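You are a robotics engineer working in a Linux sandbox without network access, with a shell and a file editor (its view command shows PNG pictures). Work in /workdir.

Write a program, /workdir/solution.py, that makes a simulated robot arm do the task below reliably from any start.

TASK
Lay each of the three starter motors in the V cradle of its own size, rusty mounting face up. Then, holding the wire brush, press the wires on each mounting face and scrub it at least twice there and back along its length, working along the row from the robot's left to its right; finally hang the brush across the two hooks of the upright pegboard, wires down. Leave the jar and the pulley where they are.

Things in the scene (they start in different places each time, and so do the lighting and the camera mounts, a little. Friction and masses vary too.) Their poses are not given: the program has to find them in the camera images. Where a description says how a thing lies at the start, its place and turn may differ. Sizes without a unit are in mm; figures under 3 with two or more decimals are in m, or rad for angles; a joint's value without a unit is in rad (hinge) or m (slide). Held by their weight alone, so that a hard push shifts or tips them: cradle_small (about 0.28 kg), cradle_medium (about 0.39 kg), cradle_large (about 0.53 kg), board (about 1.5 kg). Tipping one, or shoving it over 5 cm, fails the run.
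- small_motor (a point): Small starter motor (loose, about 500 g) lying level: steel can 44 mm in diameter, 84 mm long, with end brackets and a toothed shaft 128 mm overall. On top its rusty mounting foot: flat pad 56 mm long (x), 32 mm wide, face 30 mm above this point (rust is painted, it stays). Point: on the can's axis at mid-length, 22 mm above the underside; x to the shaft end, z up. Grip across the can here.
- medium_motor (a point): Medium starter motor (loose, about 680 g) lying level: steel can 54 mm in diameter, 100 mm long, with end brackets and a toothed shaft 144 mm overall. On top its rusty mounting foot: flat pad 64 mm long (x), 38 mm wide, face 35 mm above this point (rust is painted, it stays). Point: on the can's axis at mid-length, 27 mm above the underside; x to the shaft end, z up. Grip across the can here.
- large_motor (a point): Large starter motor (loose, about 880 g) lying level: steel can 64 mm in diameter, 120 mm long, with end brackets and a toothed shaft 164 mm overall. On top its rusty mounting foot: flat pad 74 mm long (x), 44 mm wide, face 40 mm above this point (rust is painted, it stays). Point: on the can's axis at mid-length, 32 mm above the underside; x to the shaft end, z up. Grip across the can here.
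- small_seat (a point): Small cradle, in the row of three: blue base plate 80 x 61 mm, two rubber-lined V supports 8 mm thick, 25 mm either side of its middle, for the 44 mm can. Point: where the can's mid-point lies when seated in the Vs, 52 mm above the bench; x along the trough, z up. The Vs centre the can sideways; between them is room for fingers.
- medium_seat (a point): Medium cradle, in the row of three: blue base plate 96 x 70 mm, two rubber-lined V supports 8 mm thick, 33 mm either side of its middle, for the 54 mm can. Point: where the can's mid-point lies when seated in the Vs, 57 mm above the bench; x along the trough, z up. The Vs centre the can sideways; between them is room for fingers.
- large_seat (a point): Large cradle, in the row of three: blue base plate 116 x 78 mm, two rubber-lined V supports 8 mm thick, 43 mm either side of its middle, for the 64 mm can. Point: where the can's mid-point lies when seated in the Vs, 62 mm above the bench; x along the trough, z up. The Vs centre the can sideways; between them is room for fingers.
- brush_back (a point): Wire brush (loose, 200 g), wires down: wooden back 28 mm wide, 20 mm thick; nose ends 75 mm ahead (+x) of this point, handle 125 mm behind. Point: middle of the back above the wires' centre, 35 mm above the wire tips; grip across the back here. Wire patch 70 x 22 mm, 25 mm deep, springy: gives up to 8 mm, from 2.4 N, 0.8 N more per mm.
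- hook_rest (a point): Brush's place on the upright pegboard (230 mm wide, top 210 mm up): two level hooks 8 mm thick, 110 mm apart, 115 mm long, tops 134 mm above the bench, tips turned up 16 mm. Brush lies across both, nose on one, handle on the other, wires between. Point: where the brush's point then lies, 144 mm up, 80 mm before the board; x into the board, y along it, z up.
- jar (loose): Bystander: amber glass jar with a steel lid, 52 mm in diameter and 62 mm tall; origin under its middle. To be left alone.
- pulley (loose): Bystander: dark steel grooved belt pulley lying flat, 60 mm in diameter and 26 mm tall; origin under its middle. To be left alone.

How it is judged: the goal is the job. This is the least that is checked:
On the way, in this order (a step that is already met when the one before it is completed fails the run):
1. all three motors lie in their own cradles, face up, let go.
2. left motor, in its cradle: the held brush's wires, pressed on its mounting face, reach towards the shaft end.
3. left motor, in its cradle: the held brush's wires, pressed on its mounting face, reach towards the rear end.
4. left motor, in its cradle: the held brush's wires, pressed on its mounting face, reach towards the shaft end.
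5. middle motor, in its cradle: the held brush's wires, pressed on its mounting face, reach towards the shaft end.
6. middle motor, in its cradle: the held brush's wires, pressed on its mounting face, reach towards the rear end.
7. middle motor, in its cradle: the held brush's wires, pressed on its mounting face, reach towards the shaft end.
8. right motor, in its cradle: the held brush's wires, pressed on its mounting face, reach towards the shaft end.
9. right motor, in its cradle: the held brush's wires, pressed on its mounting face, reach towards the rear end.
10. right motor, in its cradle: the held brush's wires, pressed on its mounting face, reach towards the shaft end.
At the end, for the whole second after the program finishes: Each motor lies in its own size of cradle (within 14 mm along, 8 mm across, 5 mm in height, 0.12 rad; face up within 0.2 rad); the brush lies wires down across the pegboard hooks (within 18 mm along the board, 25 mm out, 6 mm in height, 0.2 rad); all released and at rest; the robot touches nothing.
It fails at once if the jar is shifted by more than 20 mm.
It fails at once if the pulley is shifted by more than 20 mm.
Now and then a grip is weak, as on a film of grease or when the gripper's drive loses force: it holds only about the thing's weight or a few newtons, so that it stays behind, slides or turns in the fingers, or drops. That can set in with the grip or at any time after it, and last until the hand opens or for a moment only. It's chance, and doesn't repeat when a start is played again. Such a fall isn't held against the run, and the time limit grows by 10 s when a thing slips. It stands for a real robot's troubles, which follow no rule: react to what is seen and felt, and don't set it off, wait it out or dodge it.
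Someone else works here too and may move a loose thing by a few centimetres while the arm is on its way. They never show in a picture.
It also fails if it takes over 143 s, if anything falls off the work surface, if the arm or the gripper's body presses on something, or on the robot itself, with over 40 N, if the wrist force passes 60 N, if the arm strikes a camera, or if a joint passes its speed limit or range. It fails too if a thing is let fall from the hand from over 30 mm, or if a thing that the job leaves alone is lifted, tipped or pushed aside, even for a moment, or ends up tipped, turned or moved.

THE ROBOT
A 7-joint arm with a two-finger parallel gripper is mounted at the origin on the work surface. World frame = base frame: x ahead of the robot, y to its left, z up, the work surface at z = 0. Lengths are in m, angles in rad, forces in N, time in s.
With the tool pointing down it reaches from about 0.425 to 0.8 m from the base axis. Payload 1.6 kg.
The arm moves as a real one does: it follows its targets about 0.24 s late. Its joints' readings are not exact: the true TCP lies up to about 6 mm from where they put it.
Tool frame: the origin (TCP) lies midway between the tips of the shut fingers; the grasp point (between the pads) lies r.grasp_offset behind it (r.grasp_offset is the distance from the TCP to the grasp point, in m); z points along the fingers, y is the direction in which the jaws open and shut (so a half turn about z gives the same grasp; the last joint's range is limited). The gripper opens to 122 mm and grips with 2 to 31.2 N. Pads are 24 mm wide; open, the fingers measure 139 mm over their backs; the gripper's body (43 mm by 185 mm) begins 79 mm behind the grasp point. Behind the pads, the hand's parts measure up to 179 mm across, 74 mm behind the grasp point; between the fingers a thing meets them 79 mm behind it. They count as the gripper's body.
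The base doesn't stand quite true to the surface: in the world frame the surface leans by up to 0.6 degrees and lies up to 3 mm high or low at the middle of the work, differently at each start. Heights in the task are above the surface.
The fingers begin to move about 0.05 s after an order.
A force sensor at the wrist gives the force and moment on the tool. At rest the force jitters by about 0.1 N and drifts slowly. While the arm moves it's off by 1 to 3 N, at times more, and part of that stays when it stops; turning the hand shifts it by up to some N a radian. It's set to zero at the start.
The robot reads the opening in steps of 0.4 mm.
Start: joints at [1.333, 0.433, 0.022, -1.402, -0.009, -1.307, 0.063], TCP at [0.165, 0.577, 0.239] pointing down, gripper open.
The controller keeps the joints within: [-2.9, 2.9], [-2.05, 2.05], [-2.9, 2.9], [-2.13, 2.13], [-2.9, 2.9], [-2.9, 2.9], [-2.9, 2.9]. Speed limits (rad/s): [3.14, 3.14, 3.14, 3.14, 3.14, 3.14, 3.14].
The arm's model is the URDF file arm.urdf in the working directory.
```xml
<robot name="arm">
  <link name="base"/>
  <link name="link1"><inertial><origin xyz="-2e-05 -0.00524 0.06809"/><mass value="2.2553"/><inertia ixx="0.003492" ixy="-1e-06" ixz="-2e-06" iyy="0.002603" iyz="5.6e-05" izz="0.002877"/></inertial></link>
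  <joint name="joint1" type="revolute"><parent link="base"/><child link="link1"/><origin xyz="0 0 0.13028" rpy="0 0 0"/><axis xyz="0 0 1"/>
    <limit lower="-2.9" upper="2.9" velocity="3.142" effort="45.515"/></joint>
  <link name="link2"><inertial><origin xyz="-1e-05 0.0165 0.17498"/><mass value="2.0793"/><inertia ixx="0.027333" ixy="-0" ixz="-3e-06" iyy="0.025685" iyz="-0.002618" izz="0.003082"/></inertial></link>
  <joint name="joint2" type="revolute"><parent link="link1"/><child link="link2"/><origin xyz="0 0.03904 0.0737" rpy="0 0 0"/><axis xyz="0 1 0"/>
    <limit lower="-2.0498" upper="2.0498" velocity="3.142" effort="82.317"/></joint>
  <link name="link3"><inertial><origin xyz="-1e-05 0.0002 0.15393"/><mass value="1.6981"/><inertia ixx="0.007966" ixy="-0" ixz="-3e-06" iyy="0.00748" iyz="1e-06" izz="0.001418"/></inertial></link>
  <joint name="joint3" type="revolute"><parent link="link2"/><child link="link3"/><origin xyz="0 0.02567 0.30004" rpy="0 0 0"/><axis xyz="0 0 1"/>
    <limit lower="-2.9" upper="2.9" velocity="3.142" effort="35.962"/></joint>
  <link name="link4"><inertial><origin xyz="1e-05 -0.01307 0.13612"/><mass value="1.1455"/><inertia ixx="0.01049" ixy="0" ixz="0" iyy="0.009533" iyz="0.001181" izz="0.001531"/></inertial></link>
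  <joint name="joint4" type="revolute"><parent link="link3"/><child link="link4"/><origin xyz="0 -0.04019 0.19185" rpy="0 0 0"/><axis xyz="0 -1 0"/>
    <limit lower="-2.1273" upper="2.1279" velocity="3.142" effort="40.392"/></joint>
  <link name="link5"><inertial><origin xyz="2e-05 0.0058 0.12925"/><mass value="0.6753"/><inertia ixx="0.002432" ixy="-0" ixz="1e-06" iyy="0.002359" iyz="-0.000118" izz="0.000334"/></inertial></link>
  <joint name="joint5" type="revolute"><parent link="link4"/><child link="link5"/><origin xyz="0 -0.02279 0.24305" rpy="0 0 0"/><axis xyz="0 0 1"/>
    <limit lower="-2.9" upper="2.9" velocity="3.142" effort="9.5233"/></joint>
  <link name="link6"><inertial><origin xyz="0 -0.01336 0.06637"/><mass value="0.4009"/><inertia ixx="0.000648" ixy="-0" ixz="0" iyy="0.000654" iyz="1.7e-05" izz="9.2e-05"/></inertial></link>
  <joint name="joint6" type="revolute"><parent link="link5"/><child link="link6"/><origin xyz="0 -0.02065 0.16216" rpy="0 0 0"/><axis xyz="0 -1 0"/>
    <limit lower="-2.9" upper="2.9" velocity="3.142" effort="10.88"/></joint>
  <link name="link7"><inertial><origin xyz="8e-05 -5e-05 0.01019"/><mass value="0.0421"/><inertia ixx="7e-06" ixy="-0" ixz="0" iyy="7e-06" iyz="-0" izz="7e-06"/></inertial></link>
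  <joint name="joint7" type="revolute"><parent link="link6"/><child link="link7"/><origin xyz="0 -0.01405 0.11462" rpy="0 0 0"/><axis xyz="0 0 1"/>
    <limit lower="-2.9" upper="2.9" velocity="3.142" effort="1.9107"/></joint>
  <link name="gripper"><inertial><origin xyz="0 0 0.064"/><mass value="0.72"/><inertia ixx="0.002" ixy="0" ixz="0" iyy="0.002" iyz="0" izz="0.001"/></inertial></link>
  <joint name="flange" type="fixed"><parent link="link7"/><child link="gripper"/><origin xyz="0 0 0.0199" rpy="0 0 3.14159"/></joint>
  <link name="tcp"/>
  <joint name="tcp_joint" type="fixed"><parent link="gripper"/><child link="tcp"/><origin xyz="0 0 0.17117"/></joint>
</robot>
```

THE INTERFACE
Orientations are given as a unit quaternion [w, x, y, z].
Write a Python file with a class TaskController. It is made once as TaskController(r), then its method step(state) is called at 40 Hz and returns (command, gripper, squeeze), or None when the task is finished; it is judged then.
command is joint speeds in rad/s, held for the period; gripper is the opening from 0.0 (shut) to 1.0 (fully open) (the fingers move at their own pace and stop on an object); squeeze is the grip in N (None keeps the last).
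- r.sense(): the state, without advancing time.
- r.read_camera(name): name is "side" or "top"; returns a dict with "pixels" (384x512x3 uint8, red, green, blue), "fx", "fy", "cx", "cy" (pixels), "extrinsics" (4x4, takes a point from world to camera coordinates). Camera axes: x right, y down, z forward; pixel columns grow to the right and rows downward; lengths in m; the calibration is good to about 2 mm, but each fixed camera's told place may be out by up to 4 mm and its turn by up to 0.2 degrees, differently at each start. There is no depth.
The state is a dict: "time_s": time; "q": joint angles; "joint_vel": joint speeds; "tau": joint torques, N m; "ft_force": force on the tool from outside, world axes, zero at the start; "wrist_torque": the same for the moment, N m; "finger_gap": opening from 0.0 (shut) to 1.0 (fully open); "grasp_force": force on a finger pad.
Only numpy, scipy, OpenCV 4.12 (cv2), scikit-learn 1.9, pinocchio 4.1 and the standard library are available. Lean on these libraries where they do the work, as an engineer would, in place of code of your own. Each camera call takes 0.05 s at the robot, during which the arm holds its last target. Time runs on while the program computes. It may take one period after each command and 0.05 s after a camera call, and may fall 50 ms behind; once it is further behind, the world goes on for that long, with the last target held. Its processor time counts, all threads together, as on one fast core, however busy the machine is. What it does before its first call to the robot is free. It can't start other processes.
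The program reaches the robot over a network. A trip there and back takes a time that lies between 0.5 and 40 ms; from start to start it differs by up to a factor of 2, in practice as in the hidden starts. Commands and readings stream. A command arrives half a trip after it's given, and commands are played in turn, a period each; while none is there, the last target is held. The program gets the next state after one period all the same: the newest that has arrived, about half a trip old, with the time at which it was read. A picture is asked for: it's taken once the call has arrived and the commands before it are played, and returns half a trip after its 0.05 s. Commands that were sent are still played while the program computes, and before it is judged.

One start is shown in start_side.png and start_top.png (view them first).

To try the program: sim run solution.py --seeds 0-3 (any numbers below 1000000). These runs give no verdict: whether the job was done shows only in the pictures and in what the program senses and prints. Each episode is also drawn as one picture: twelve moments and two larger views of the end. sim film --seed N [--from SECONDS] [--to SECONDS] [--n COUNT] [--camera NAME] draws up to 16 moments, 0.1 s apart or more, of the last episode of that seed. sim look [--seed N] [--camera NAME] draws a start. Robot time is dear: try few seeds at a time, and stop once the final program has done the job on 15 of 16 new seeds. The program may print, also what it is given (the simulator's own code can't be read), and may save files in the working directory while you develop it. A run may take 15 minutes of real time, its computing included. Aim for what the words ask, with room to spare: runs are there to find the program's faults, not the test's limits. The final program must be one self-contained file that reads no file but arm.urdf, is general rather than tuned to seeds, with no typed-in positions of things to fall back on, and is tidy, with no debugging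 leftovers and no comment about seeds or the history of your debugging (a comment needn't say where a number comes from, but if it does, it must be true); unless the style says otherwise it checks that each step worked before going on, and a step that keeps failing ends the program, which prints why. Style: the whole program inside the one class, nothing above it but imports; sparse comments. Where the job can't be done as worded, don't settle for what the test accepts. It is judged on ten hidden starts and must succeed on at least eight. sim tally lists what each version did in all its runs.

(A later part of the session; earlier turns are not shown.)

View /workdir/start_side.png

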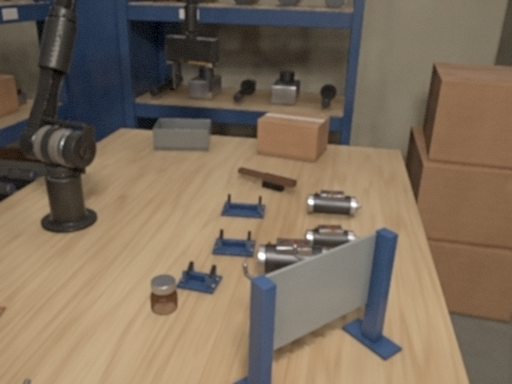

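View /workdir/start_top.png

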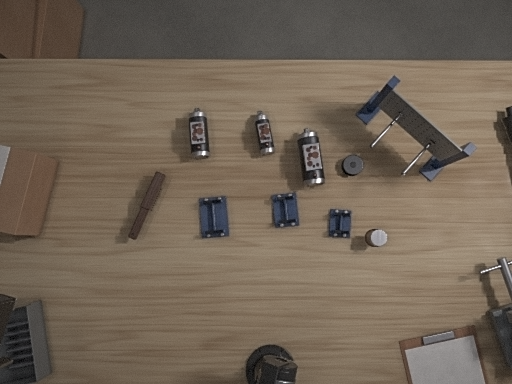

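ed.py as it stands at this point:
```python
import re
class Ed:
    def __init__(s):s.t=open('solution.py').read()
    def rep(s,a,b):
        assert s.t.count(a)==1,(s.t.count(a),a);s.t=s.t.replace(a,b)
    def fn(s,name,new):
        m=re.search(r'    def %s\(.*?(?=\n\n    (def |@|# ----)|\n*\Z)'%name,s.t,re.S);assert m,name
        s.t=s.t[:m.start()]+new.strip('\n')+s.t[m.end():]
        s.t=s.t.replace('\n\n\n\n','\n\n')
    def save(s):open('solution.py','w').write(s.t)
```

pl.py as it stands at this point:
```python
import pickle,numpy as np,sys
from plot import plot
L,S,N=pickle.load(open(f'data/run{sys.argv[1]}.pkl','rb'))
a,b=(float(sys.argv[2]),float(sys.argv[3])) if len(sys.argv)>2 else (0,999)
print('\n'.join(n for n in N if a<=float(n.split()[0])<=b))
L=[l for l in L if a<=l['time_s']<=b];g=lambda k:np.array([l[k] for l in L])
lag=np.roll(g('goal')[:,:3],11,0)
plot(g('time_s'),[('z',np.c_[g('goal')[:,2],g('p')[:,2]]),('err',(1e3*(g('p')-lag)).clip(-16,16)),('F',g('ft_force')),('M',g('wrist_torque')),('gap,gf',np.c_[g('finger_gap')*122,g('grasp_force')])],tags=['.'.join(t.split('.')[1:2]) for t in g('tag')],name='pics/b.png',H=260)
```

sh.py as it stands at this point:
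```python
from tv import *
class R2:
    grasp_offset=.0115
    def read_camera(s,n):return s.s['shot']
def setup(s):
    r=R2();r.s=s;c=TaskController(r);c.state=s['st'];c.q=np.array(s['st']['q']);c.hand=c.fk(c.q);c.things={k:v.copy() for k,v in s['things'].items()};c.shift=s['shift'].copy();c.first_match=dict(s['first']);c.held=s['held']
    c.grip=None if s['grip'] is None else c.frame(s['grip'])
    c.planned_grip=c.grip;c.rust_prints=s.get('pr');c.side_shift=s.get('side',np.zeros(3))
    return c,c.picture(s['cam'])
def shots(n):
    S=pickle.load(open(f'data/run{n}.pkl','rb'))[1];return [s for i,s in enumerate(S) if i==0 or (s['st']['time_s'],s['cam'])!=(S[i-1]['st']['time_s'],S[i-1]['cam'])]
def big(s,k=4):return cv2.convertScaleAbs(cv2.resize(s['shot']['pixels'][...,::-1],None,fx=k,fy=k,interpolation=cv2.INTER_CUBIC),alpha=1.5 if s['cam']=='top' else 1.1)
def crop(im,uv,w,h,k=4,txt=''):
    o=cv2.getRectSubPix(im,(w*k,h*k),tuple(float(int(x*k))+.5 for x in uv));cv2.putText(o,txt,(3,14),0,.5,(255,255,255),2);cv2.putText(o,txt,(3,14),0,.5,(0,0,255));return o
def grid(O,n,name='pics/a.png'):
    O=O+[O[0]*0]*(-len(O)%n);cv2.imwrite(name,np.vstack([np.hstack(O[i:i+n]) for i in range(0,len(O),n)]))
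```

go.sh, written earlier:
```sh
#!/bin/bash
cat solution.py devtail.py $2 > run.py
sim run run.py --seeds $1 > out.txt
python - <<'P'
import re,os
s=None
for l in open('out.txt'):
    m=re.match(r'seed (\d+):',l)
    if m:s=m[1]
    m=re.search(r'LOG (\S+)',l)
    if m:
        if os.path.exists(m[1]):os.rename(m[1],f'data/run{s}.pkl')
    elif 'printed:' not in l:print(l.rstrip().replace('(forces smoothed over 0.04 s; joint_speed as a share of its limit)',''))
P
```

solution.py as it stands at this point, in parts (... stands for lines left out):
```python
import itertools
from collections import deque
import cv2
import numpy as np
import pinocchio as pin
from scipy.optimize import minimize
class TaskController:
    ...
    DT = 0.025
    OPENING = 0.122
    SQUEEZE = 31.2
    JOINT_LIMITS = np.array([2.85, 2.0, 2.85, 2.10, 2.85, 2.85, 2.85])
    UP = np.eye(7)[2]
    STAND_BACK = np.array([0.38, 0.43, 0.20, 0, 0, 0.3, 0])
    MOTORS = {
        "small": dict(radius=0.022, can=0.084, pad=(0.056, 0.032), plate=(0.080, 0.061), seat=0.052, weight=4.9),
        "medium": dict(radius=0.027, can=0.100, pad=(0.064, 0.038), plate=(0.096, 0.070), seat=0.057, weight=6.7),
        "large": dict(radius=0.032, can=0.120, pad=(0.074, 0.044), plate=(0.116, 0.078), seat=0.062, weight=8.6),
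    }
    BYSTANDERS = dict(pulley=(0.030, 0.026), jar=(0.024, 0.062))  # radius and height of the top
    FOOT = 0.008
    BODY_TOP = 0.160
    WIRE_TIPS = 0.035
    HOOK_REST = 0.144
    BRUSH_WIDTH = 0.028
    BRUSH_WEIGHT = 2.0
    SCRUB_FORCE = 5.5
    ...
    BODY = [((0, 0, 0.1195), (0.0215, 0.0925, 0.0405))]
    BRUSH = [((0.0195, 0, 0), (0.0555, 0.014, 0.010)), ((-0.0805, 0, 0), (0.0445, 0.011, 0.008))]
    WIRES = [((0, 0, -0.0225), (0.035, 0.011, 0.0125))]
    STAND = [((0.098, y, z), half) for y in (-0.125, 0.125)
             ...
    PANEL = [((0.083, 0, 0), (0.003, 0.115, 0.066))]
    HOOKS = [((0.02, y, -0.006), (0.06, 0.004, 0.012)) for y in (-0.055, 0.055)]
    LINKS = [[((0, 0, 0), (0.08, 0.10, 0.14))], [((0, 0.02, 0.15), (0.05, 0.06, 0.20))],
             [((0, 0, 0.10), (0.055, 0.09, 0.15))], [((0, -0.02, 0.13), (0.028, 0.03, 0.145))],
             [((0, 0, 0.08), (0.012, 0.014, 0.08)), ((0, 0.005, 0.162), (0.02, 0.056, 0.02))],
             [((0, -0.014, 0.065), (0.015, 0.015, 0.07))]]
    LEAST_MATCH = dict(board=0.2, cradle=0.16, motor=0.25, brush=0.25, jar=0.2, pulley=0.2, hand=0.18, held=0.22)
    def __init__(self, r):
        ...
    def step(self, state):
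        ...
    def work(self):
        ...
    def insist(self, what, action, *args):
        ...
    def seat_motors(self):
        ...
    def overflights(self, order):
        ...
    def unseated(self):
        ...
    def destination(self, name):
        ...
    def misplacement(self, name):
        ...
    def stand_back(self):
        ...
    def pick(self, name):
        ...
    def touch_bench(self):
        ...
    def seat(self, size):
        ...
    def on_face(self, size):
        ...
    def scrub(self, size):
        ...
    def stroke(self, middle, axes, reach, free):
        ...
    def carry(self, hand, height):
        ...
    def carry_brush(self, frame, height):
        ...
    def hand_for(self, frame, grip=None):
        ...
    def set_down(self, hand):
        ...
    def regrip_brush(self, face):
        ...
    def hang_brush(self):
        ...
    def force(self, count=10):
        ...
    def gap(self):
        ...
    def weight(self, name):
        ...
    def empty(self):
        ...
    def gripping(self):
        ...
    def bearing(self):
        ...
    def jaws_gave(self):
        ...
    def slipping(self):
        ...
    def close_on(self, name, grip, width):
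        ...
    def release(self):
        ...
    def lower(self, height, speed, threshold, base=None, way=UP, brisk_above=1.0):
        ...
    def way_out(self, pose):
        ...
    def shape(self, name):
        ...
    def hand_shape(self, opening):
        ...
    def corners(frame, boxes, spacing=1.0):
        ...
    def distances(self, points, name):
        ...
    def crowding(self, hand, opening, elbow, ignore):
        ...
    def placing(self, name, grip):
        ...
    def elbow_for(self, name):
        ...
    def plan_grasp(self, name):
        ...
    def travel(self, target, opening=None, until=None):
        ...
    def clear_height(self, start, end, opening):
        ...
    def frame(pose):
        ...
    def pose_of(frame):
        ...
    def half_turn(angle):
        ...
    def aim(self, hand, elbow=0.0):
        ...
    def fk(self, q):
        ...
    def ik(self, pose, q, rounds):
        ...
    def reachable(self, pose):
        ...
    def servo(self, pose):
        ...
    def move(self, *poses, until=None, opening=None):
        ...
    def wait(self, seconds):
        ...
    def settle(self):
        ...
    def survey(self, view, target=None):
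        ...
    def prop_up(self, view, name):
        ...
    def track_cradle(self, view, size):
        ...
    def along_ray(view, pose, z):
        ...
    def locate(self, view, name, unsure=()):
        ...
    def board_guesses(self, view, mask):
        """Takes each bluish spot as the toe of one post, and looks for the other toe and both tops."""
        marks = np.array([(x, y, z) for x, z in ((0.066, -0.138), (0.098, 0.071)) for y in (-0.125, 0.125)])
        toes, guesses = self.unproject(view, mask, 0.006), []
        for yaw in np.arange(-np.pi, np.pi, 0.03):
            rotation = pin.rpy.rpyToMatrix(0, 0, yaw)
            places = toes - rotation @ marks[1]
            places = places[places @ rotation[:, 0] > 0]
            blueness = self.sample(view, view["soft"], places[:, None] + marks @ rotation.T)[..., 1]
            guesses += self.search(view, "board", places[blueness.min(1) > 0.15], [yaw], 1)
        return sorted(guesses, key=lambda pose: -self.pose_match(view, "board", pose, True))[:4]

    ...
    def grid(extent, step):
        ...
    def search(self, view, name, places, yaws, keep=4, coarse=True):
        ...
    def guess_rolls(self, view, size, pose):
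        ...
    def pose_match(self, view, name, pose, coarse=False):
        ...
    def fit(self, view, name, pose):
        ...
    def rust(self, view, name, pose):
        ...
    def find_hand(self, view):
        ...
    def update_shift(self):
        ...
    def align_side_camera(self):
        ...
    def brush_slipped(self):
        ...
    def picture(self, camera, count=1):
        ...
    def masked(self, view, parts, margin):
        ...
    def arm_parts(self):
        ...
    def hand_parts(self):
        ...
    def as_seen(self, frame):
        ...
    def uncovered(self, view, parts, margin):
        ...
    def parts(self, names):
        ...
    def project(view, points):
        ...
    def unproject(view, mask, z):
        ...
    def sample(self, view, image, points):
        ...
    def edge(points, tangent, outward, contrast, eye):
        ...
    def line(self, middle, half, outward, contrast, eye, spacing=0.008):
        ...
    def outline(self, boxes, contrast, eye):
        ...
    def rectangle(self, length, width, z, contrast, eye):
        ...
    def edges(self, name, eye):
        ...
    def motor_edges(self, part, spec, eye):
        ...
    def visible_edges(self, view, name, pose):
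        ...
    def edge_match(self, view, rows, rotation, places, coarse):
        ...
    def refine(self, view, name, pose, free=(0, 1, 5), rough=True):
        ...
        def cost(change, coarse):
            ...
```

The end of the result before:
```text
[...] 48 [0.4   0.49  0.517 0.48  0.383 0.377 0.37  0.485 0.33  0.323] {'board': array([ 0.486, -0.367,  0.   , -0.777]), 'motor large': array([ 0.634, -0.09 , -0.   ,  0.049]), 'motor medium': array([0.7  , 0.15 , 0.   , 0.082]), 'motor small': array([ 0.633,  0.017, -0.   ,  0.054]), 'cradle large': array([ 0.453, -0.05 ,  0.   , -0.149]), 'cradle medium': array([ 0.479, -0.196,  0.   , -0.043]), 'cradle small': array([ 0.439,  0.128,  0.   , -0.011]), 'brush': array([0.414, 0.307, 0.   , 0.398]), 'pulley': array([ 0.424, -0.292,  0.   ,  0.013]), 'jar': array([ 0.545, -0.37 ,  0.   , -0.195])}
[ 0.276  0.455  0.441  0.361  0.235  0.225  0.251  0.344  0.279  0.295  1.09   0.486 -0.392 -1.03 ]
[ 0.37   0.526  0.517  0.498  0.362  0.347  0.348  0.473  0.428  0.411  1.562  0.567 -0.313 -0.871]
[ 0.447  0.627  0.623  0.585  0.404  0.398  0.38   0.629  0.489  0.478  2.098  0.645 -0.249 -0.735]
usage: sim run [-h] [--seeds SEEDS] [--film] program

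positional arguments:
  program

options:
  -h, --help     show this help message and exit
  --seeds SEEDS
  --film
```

```bash
cd /workdir && python - <<'E'
from ed import Ed
e=Ed()
e.rep('''        marks = np.array([(x, y, z) for x, z in ((0.066, -0.138), (0.098, 0.071)) for y in (-0.125, 0.125)])
''','''        marks = np.array([(x, y, z - self.HOOK_REST)
                          for x, z in ((0.066, 0.006), (0.098, 0.215)) for y in (-0.125, 0.125)])
''')
e.save()
E
md5sum solution.py; ./go.sh 100-103
```

```text
7e423f5fed5e8b057228f138b608f95c  solution.py
seed 100: ran (87.68 s, 3.5 s of it while the program computed)
  peaks : {'wrist_N': 10.96, 'joint_speed': 0.58}
    Done: motors seated and scrubbed, brush on its hooks.
    motor large [-0.246 -0.     0.    -0.026  0.     0.   ]
    motor medium [-2.235  0.     0.    -0.005 -0.     0.   ]
    motor small [ 0.733 -0.     0.     0.012  0.     0.   ]
    brush [ 0.596  4.371  0.     0.    -0.     0.016]
seed 101: ran (88.88 s, 4.11 s of it while the program computed)
  peaks : {'wrist_N': 10.47, 'joint_speed': 0.62}
    Done: motors seated and scrubbed, brush on its hooks.
    motor large [-2.503 -0.     0.    -0.021 -0.     0.   ]
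    motor medium [-1.085 -0.     0.    -0.018  0.     0.   ]
    motor small [-0.005 -0.     0.    -0.022 -0.     0.   ]
    brush [ 1.057  2.239  0.     0.    -0.     0.019]
seed 102: ran (106.48 s, 4.42 s of it while the program computed)
  peaks : {'wrist_N': 9.36, 'joint_speed': 0.63}; upsets: ['starter_small was moved 26 mm at 3.2 s']
    Trying to seat the small motor: it has moved.
    Trying to pick up the brush: the grip is wrong or weak.
    Trying to scrub the large motor: the brush gave way in the fingers.
    Done: motors seated and scrubbed, brush on its hooks.
    motor large [-1.288  0.     0.     0.042  0.     0.   ]
    motor medium [0.611 0.    0.    0.061 0.    0.   ]
    motor small [-0.403 -0.     0.     0.067  0.     0.   ]
    brush [ 3.217  4.208  0.     0.    -0.     0.011]
seed 103: ran (90.33 s, 4.88 s of it while the program computed)
  peaks : {'wrist_N': 11.01, 'joint_speed': 0.62}; upsets: ['starter_small was moved 18 mm at 3.0 s']
    Trying to seat the small motor: it has moved.
    Done: motors seated and scrubbed, brush on its hooks.
    motor large [ 1.567 -0.     0.     0.056 -0.     0.   ]
    motor medium [-1.021  0.     0.     0.015 -0.     0.   ]
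    motor small [-0.326 -0.     0.     0.047 -0.     0.   ]
    brush [-0.558  5.496  0.     0.    -0.     0.002]
seed 100 drawn, picture: /workdir/pics/film_44_100.png
seed 101 drawn, picture: /workdir/pics/film_44_101.png
seed 102 drawn, picture: /workdir/pics/film_44_102.png
seed 103 drawn, picture: /workdir/pics/film_44_103.png
4 run
```

View /workdir/pics/film_44_102.png

```bash
cd /workdir && python pl.py 102 42 107
```

View /workdir/pics/b.png

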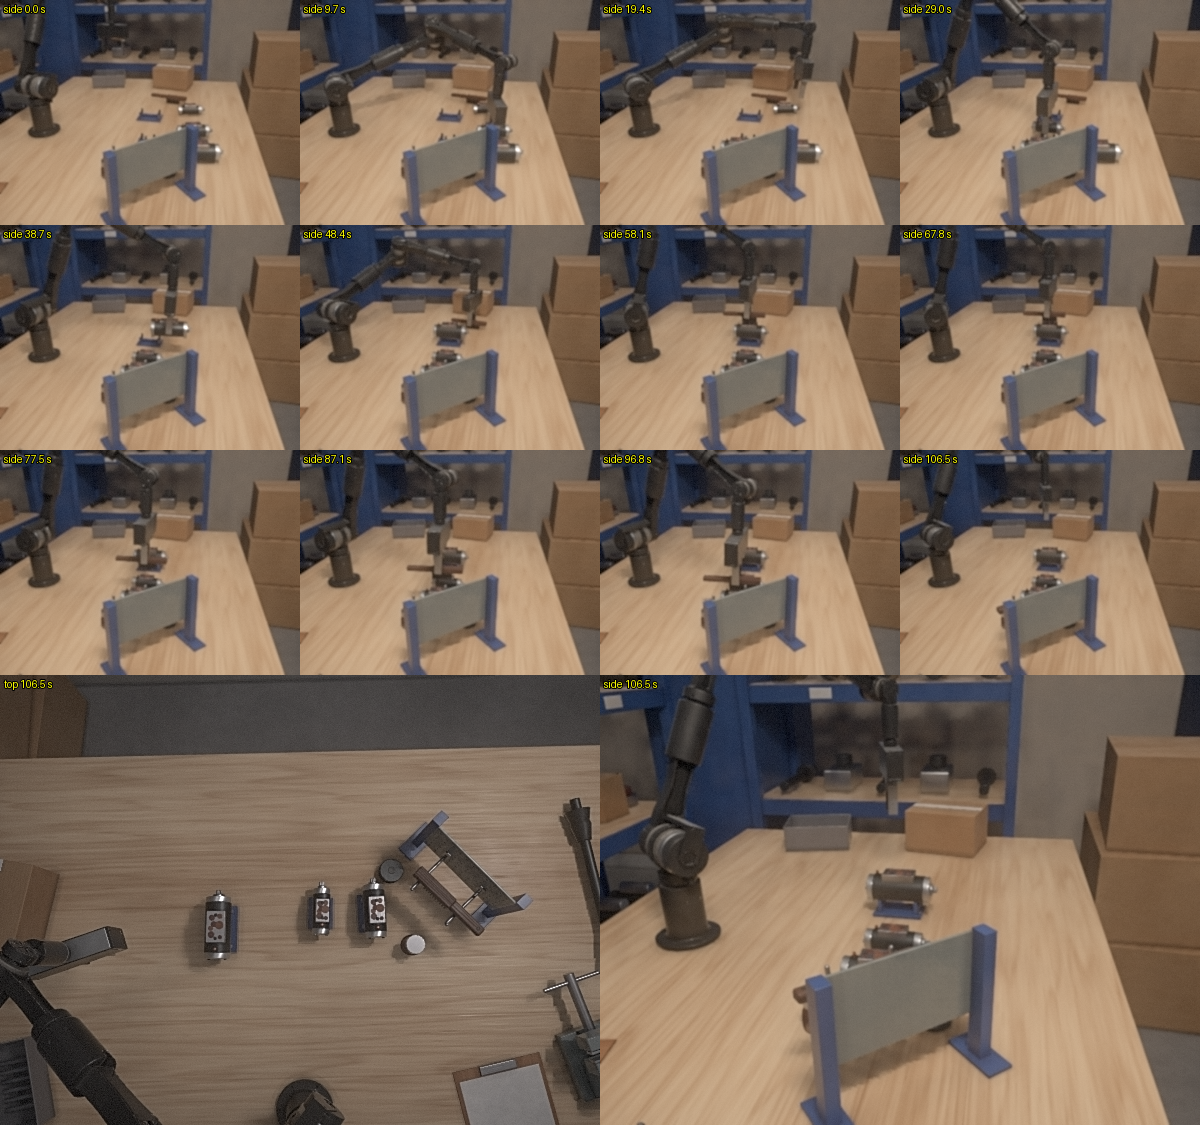

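```text
45.7 shift [-2.1 -5.   3.5] scrub.carry_brush.pick.settle 0.32
45.7 locate brush True [ 0.531  0.411  0.035  0.     0.    -0.277] moved 1.5
51.1 shift [-2.  -4.9  3.5] scrub.carry_brush.pick.settle 0.32
51.1 locate brush True [ 0.53   0.41   0.035  0.     0.    -0.294] moved 1.6
57.1 shift [-3.7 -4.8  3.5] scrub.carry_brush.carry.settle 0.31
57.1 inhand False [-0.008  0.     0.002  0.     0.05   0.   ]
64.2 inhand False [-0.008  0.     0.002  0.     0.05   0.   ]
64.7 inhand False [-0.008  0.     0.002  0.     0.05   0.   ]
67.0 shift [-3.8 -4.9  3.5] scrub.carry_brush.carry.settle 0.29
67.0 inhand False [-0.008  0.     0.002  0.     0.05   0.   ]
75.9 inhand False [-0.008  0.     0.002  0.     0.05   0.   ]
77.8 shift [-4.7 -4.2  3.5] scrub.carry_brush.carry.settle 0.34
77.8 inhand False [-0.008  0.     0.002  0.     0.05   0.   ]
85.9 inhand False [-0.008  0.     0.002  0.     0.05   0.   ]
87.8 shift [-5.3 -4.   3.5] scrub.carry_brush.carry.settle 0.36
87.8 inhand False [-0.008  0.     0.002  0.     0.05   0.   ]
96.4 inhand False [-0.008  0.     0.002  0.     0.05   0.   ]
98.7 shift [-5.2 -4.   3.5] hang_brush.carry_brush.carry.settle 0.45
98.7 inhand False [-0.008  0.     0.002  0.     0.05   0.   ]
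```

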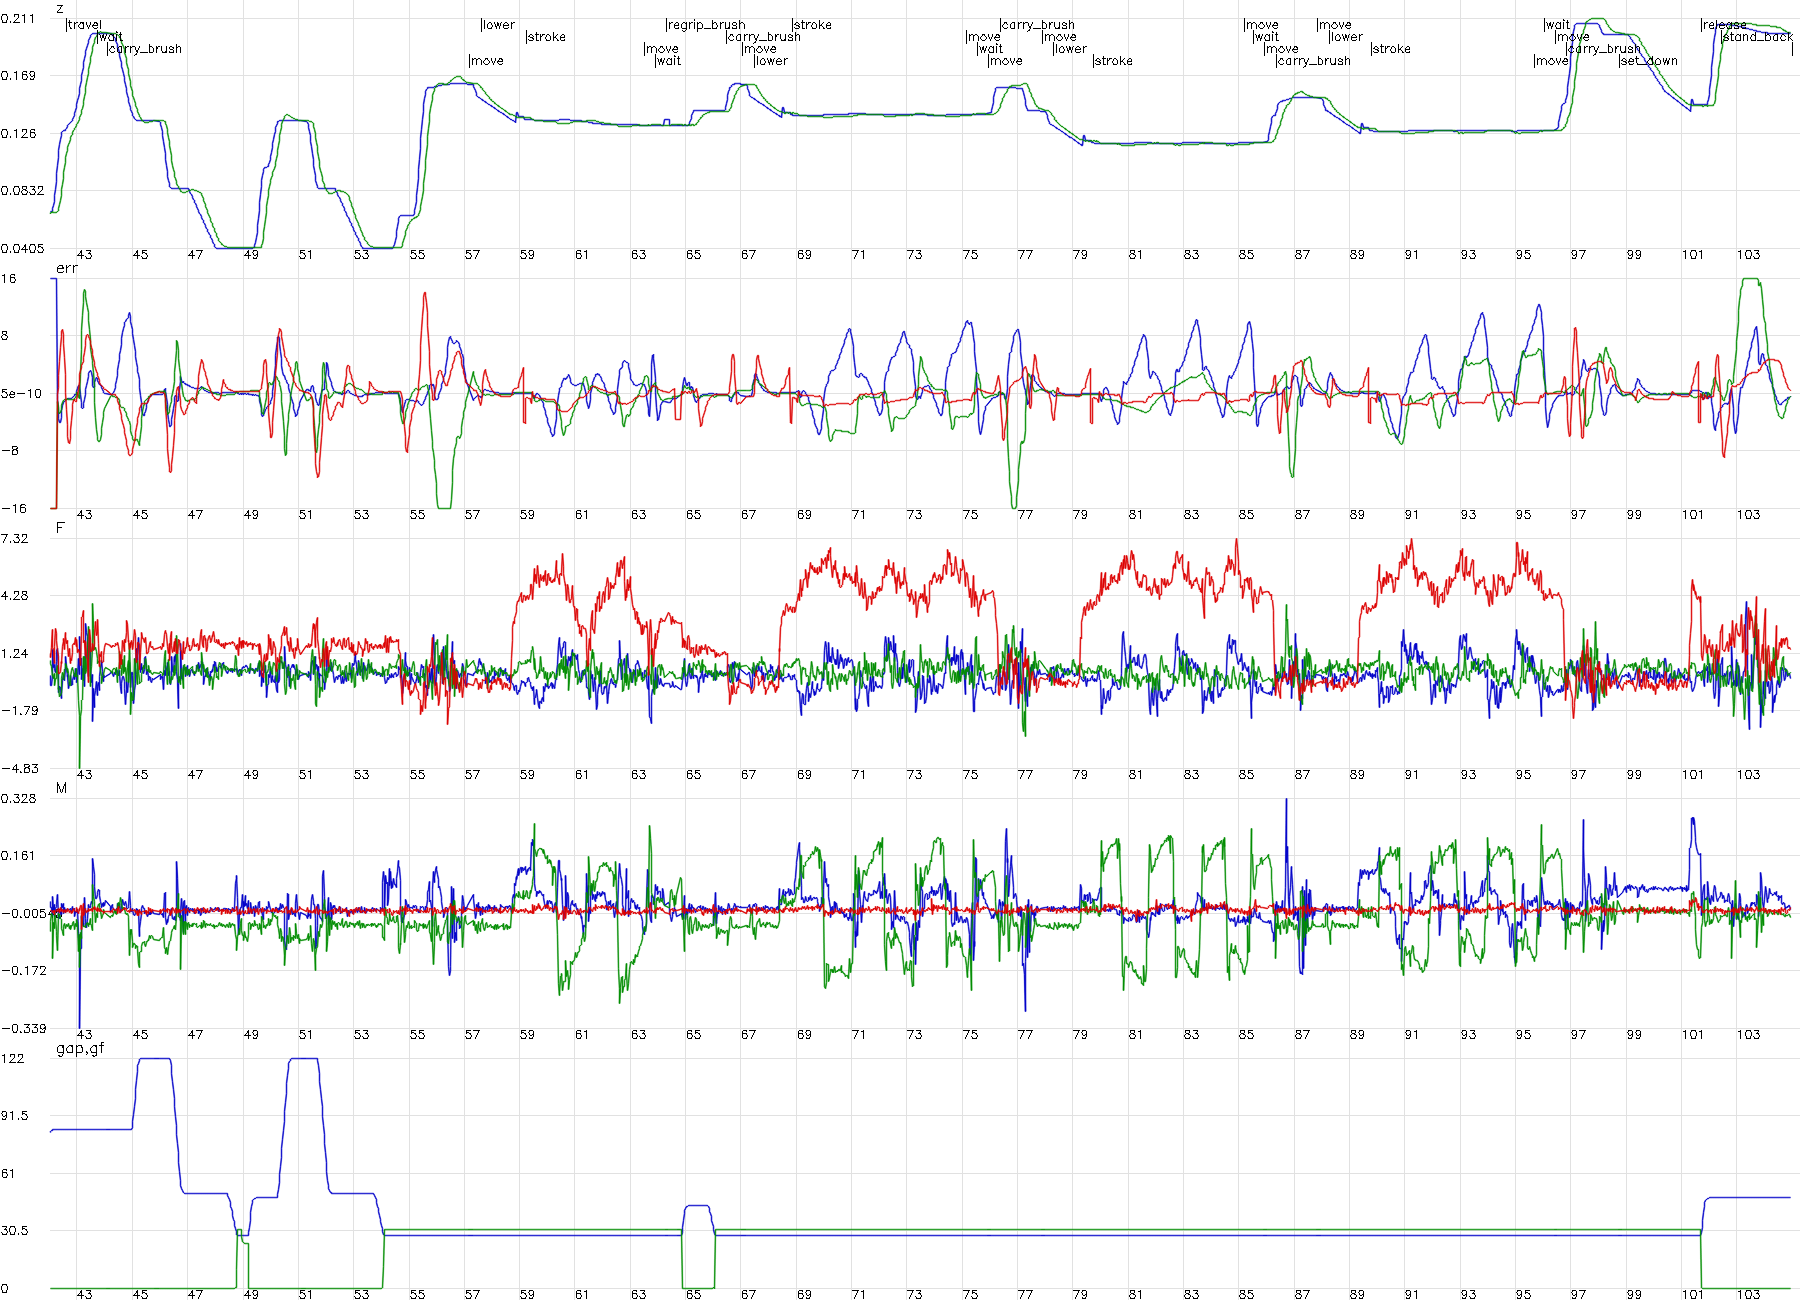

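```bash
cd /workdir && md5sum solution.py && ./go.sh 104-107
```

```text
7e423f5fed5e8b057228f138b608f95c  solution.py
seed 104: ran (88.69 s, 3.95 s of it while the program computed)
  peaks : {'wrist_N': 9.21, 'joint_speed': 0.58}
    Done: motors seated and scrubbed, brush on its hooks.
    motor large [-0.275 -0.     0.     0.044  0.     0.   ]
    motor medium [0.629 0.    0.    0.071 0.    0.   ]
    motor small [-0.003  0.     0.     0.012  0.     0.   ]
    brush [ 1.32   5.152  0.     0.    -0.     0.005]
seed 105: ran (89.67 s, 4.58 s of it while the program computed)
  peaks : {'wrist_N': 8.75, 'joint_speed': 0.54}; upsets: ['starter_small was moved 29 mm at 6.1 s']
    Trying to seat the small motor: it has moved.
    Done: motors seated and scrubbed, brush on its hooks.
    motor large [ 0.945  0.     0.     0.035 -0.     0.   ]
    motor medium [ 2.196 -0.     0.    -0.02   0.     0.   ]
    motor small [ 1.656 -0.     0.     0.061  0.     0.   ]
    brush [ 0.6    3.697  0.     0.    -0.     0.008]
seed 106: ran (127.18 s, 5.37 s of it while the program computed)
  peaks : {'wrist_N': 10.22, 'joint_speed': 0.59}
    Trying to seat the small motor: the grip is wrong or weak.
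    Trying to scrub the small motor: the brush gave way in the fingers.
    Trying to scrub the small motor: the brush slipped on the way.
    Trying to scrub the small motor: the brush gave way in the fingers.
    Trying to scrub the small motor: the brush gave way in the fingers.
    Trying to scrub the small motor: the brush gave way in the fingers.
    Giving up: cannot scrub the small motor.
    motor large [-0.43 -0.    0.   -0.01  0.    0.  ]
    motor medium [-0.661  0.     0.    -0.051  0.     0.   ]
    motor small [ 0.654 -0.     0.     0.034  0.     0.   ]
    brush [ 276.238  542.796 -109.       0.       0.      -0.772]
seed 107: ran (87.33 s, 3.84 s of it while the program computed)
  peaks : {'wrist_N': 8.85, 'joint_speed': 0.61}
    Done: motors seated and scrubbed, brush on its hooks.
    motor large [-0.435  0.     0.    -0.033 -0.     0.   ]
    motor medium [-1.151  0.     0.    -0.028  0.     0.   ]
    motor small [ 0.17   0.     0.     0.002 -0.     0.   ]
    brush [ 1.428  3.29   0.     0.    -0.     0.008]
seed 104 drawn, picture: /workdir/pics/film_48_104.png
seed 105 drawn, picture: /workdir/pics/film_48_105.png
seed 106 drawn, picture: /workdir/pics/film_48_106.png
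seed 107 drawn, picture: /workdir/pics/film_48_107.png
4 run
```

```bash
cd /workdir && for i in 100 101 102 103 104 105 106 107; do cp data/run$i.pkl data/runG$i.pkl; done; python pl.py 106 50 128
```

View /workdir/pics/b.png

View /workdir/pics/film_48_106.png

```text
55.6 shift [-2.1 -0.4  7.1] scrub.carry_brush.carry.settle 0.26
55.6 inhand False [-0.008  0.     0.002  0.     0.05   0.   ]
64.2 inhand False [-0.008  0.     0.002  0.     0.05   0.   ]
65.9 shift [-2.3  0.1  7.1] scrub.carry_brush.carry.settle 0.32
65.9 inhand False [-0.008  0.     0.002  0.     0.05   0.   ]
74.9 inhand False [-0.008  0.     0.002  0.     0.05   0.   ]
77.1 shift [-2.4  0.5  7.1] scrub.carry_brush.carry.settle 0.35
77.1 inhand False [-0.008  0.     0.002  0.     0.05   0.   ]
85.4 inhand True [-0.008  0.     0.009 -0.    -0.044  0.   ]
86.5 inhand False [-0.008  0.     0.009 -0.    -0.044  0.   ]
89.1 shift [-2.5  0.6  7.1] scrub.carry_brush.carry.settle 0.36
89.1 inhand True [-0.017  0.     0.003  0.     0.055  0.   ]
91.4 inhand True [-0.018  0.     0.009 -0.    -0.038  0.   ]
93.8 shift [-2.6  0.7  7.1] scrub.carry_brush.carry.settle 0.33
93.8 inhand False [-0.008  0.     0.002  0.     0.05   0.   ]
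98.5 inhand True [-0.01   0.     0.006 -0.    -0.045  0.   ]
100.3 inhand True [-0.01   0.     0.003 -0.    -0.135  0.   ]
102.9 shift [-2.5  0.8  7.1] scrub.carry_brush.carry.settle 0.34
102.9 inhand False [-0.008  0.     0.002  0.     0.05   0.   ]
111.0 inhand True [-0.008  0.     0.011 -0.    -0.039  0.   ]
112.1 inhand False [-0.008  0.     0.011 -0.    -0.039  0.   ]
114.7 shift [-2.5  0.9  7.1] scrub.carry_brush.carry.settle 0.33
114.7 inhand False [-0.008  0.     0.002  0.     0.05   0.   ]
122.5 inhand True [-0.012  0.     0.012 -0.    -0.071  0.   ]
123.8 inhand False [-0.012  0.     0.012 -0.    -0.071  0.   ]
```

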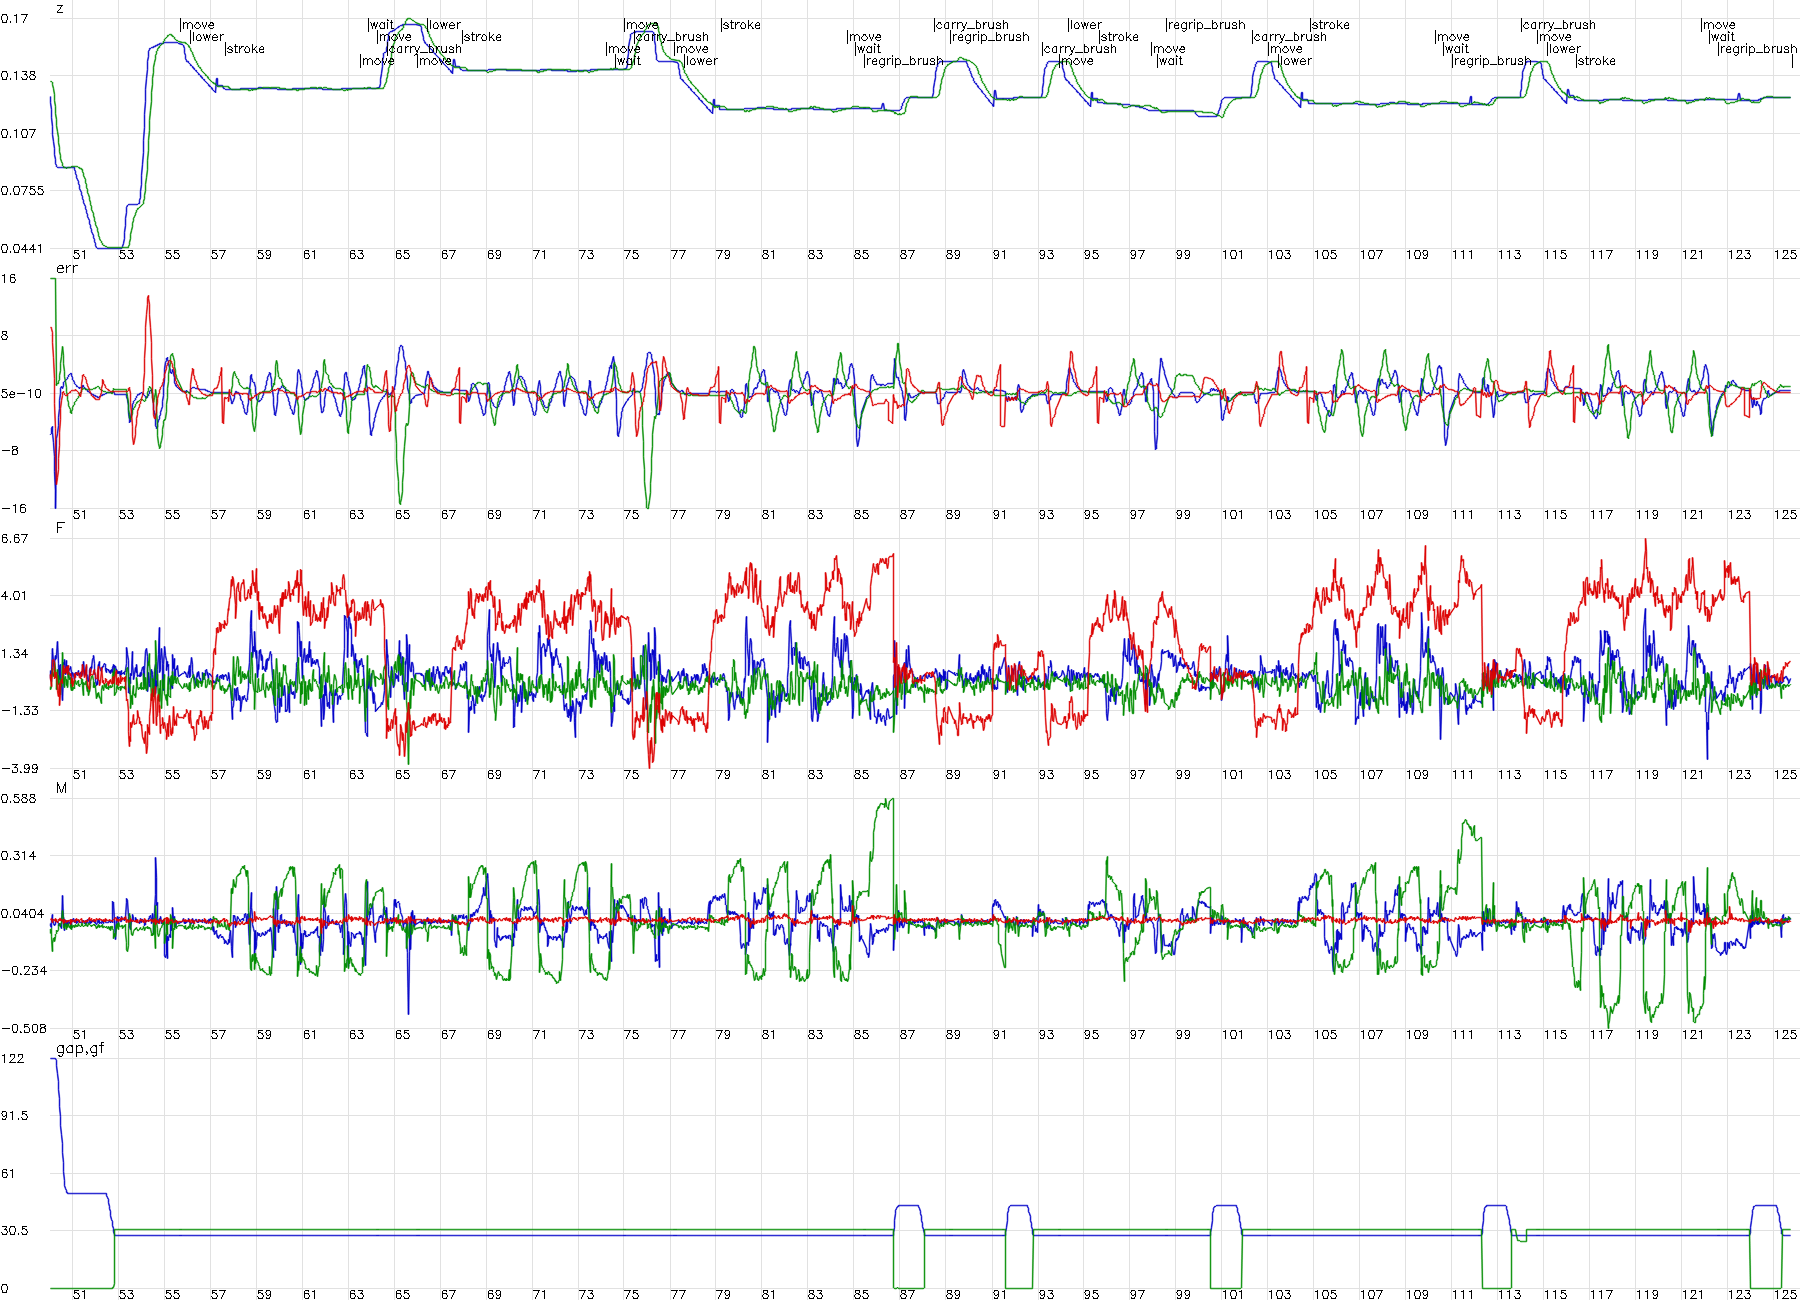

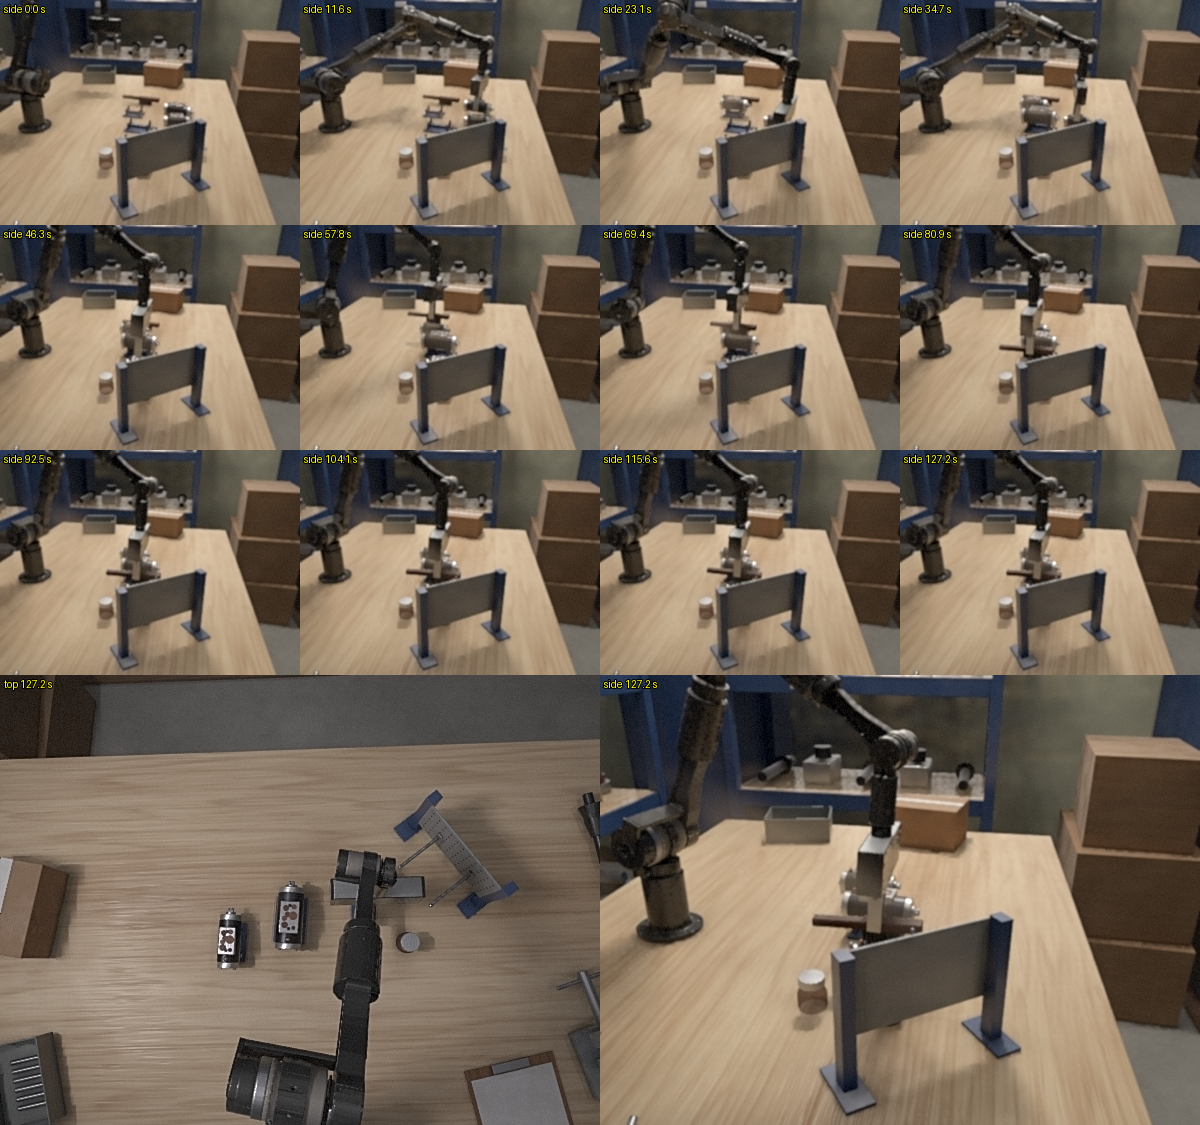

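```bash
cd /workdir && cat > t17.py <<'E'
from sh import *
O=[]
for a in sys.argv[1:]:
    n,t=a.split(':');s=[s for s in shots(n) if s['cam']=='side' and s['st']['time_s']>=float(t)-.1][0];c,v=setup(s);im=big(s,5)
    c.planned_grip=c.frame([-.008,0,.002,0,.05,0]);c.grip=c.planned_grip
    h=c.as_seen(c.hand);p0=c.pose_of(h*c.grip.inverse());o=c.brush_slipped();p1=c.pose_of(h*c.grip.inverse())
    raw=crop(im,c.project(v,p0[:3]-(.025,0,0)),120,50,5,a)
    im2=im.copy();draw(c,v,im,'brush',p0,5);draw(c,v,im2,'brush',p1,5)
    O+=[raw,crop(im,c.project(v,p0[:3]-(.025,0,0)),120,50,5,'believed'),crop(im2,c.project(v,p0[:3]-(.025,0,0)),120,50,5,str(o))]
    print(a,c.side_shift,p1-p0)
grid(O,3)
E
OMP_NUM_THREADS=1 python t17.py G106:74.9 G106:77.1 G106:85.4 G106:89.1 G106:111
```

View /workdir/pics/a.png

```text
G106:74.9 [ 0.001  0.    -0.003] [0. 0. 0. 0. 0. 0.]
G106:77.1 [ 0.001  0.    -0.003] [0. 0. 0. 0. 0. 0.]
G106:85.4 [ 0.001  0.    -0.003] [-0.001  0.    -0.007 -0.     0.094 -0.   ]
G106:89.1 [ 0.001  0.    -0.003] [ 0.009 -0.    -0.001  0.    -0.005 -0.   ]
G106:111 [ 0.001  0.    -0.003] [-0.001  0.    -0.009 -0.     0.089 -0.   ]
```

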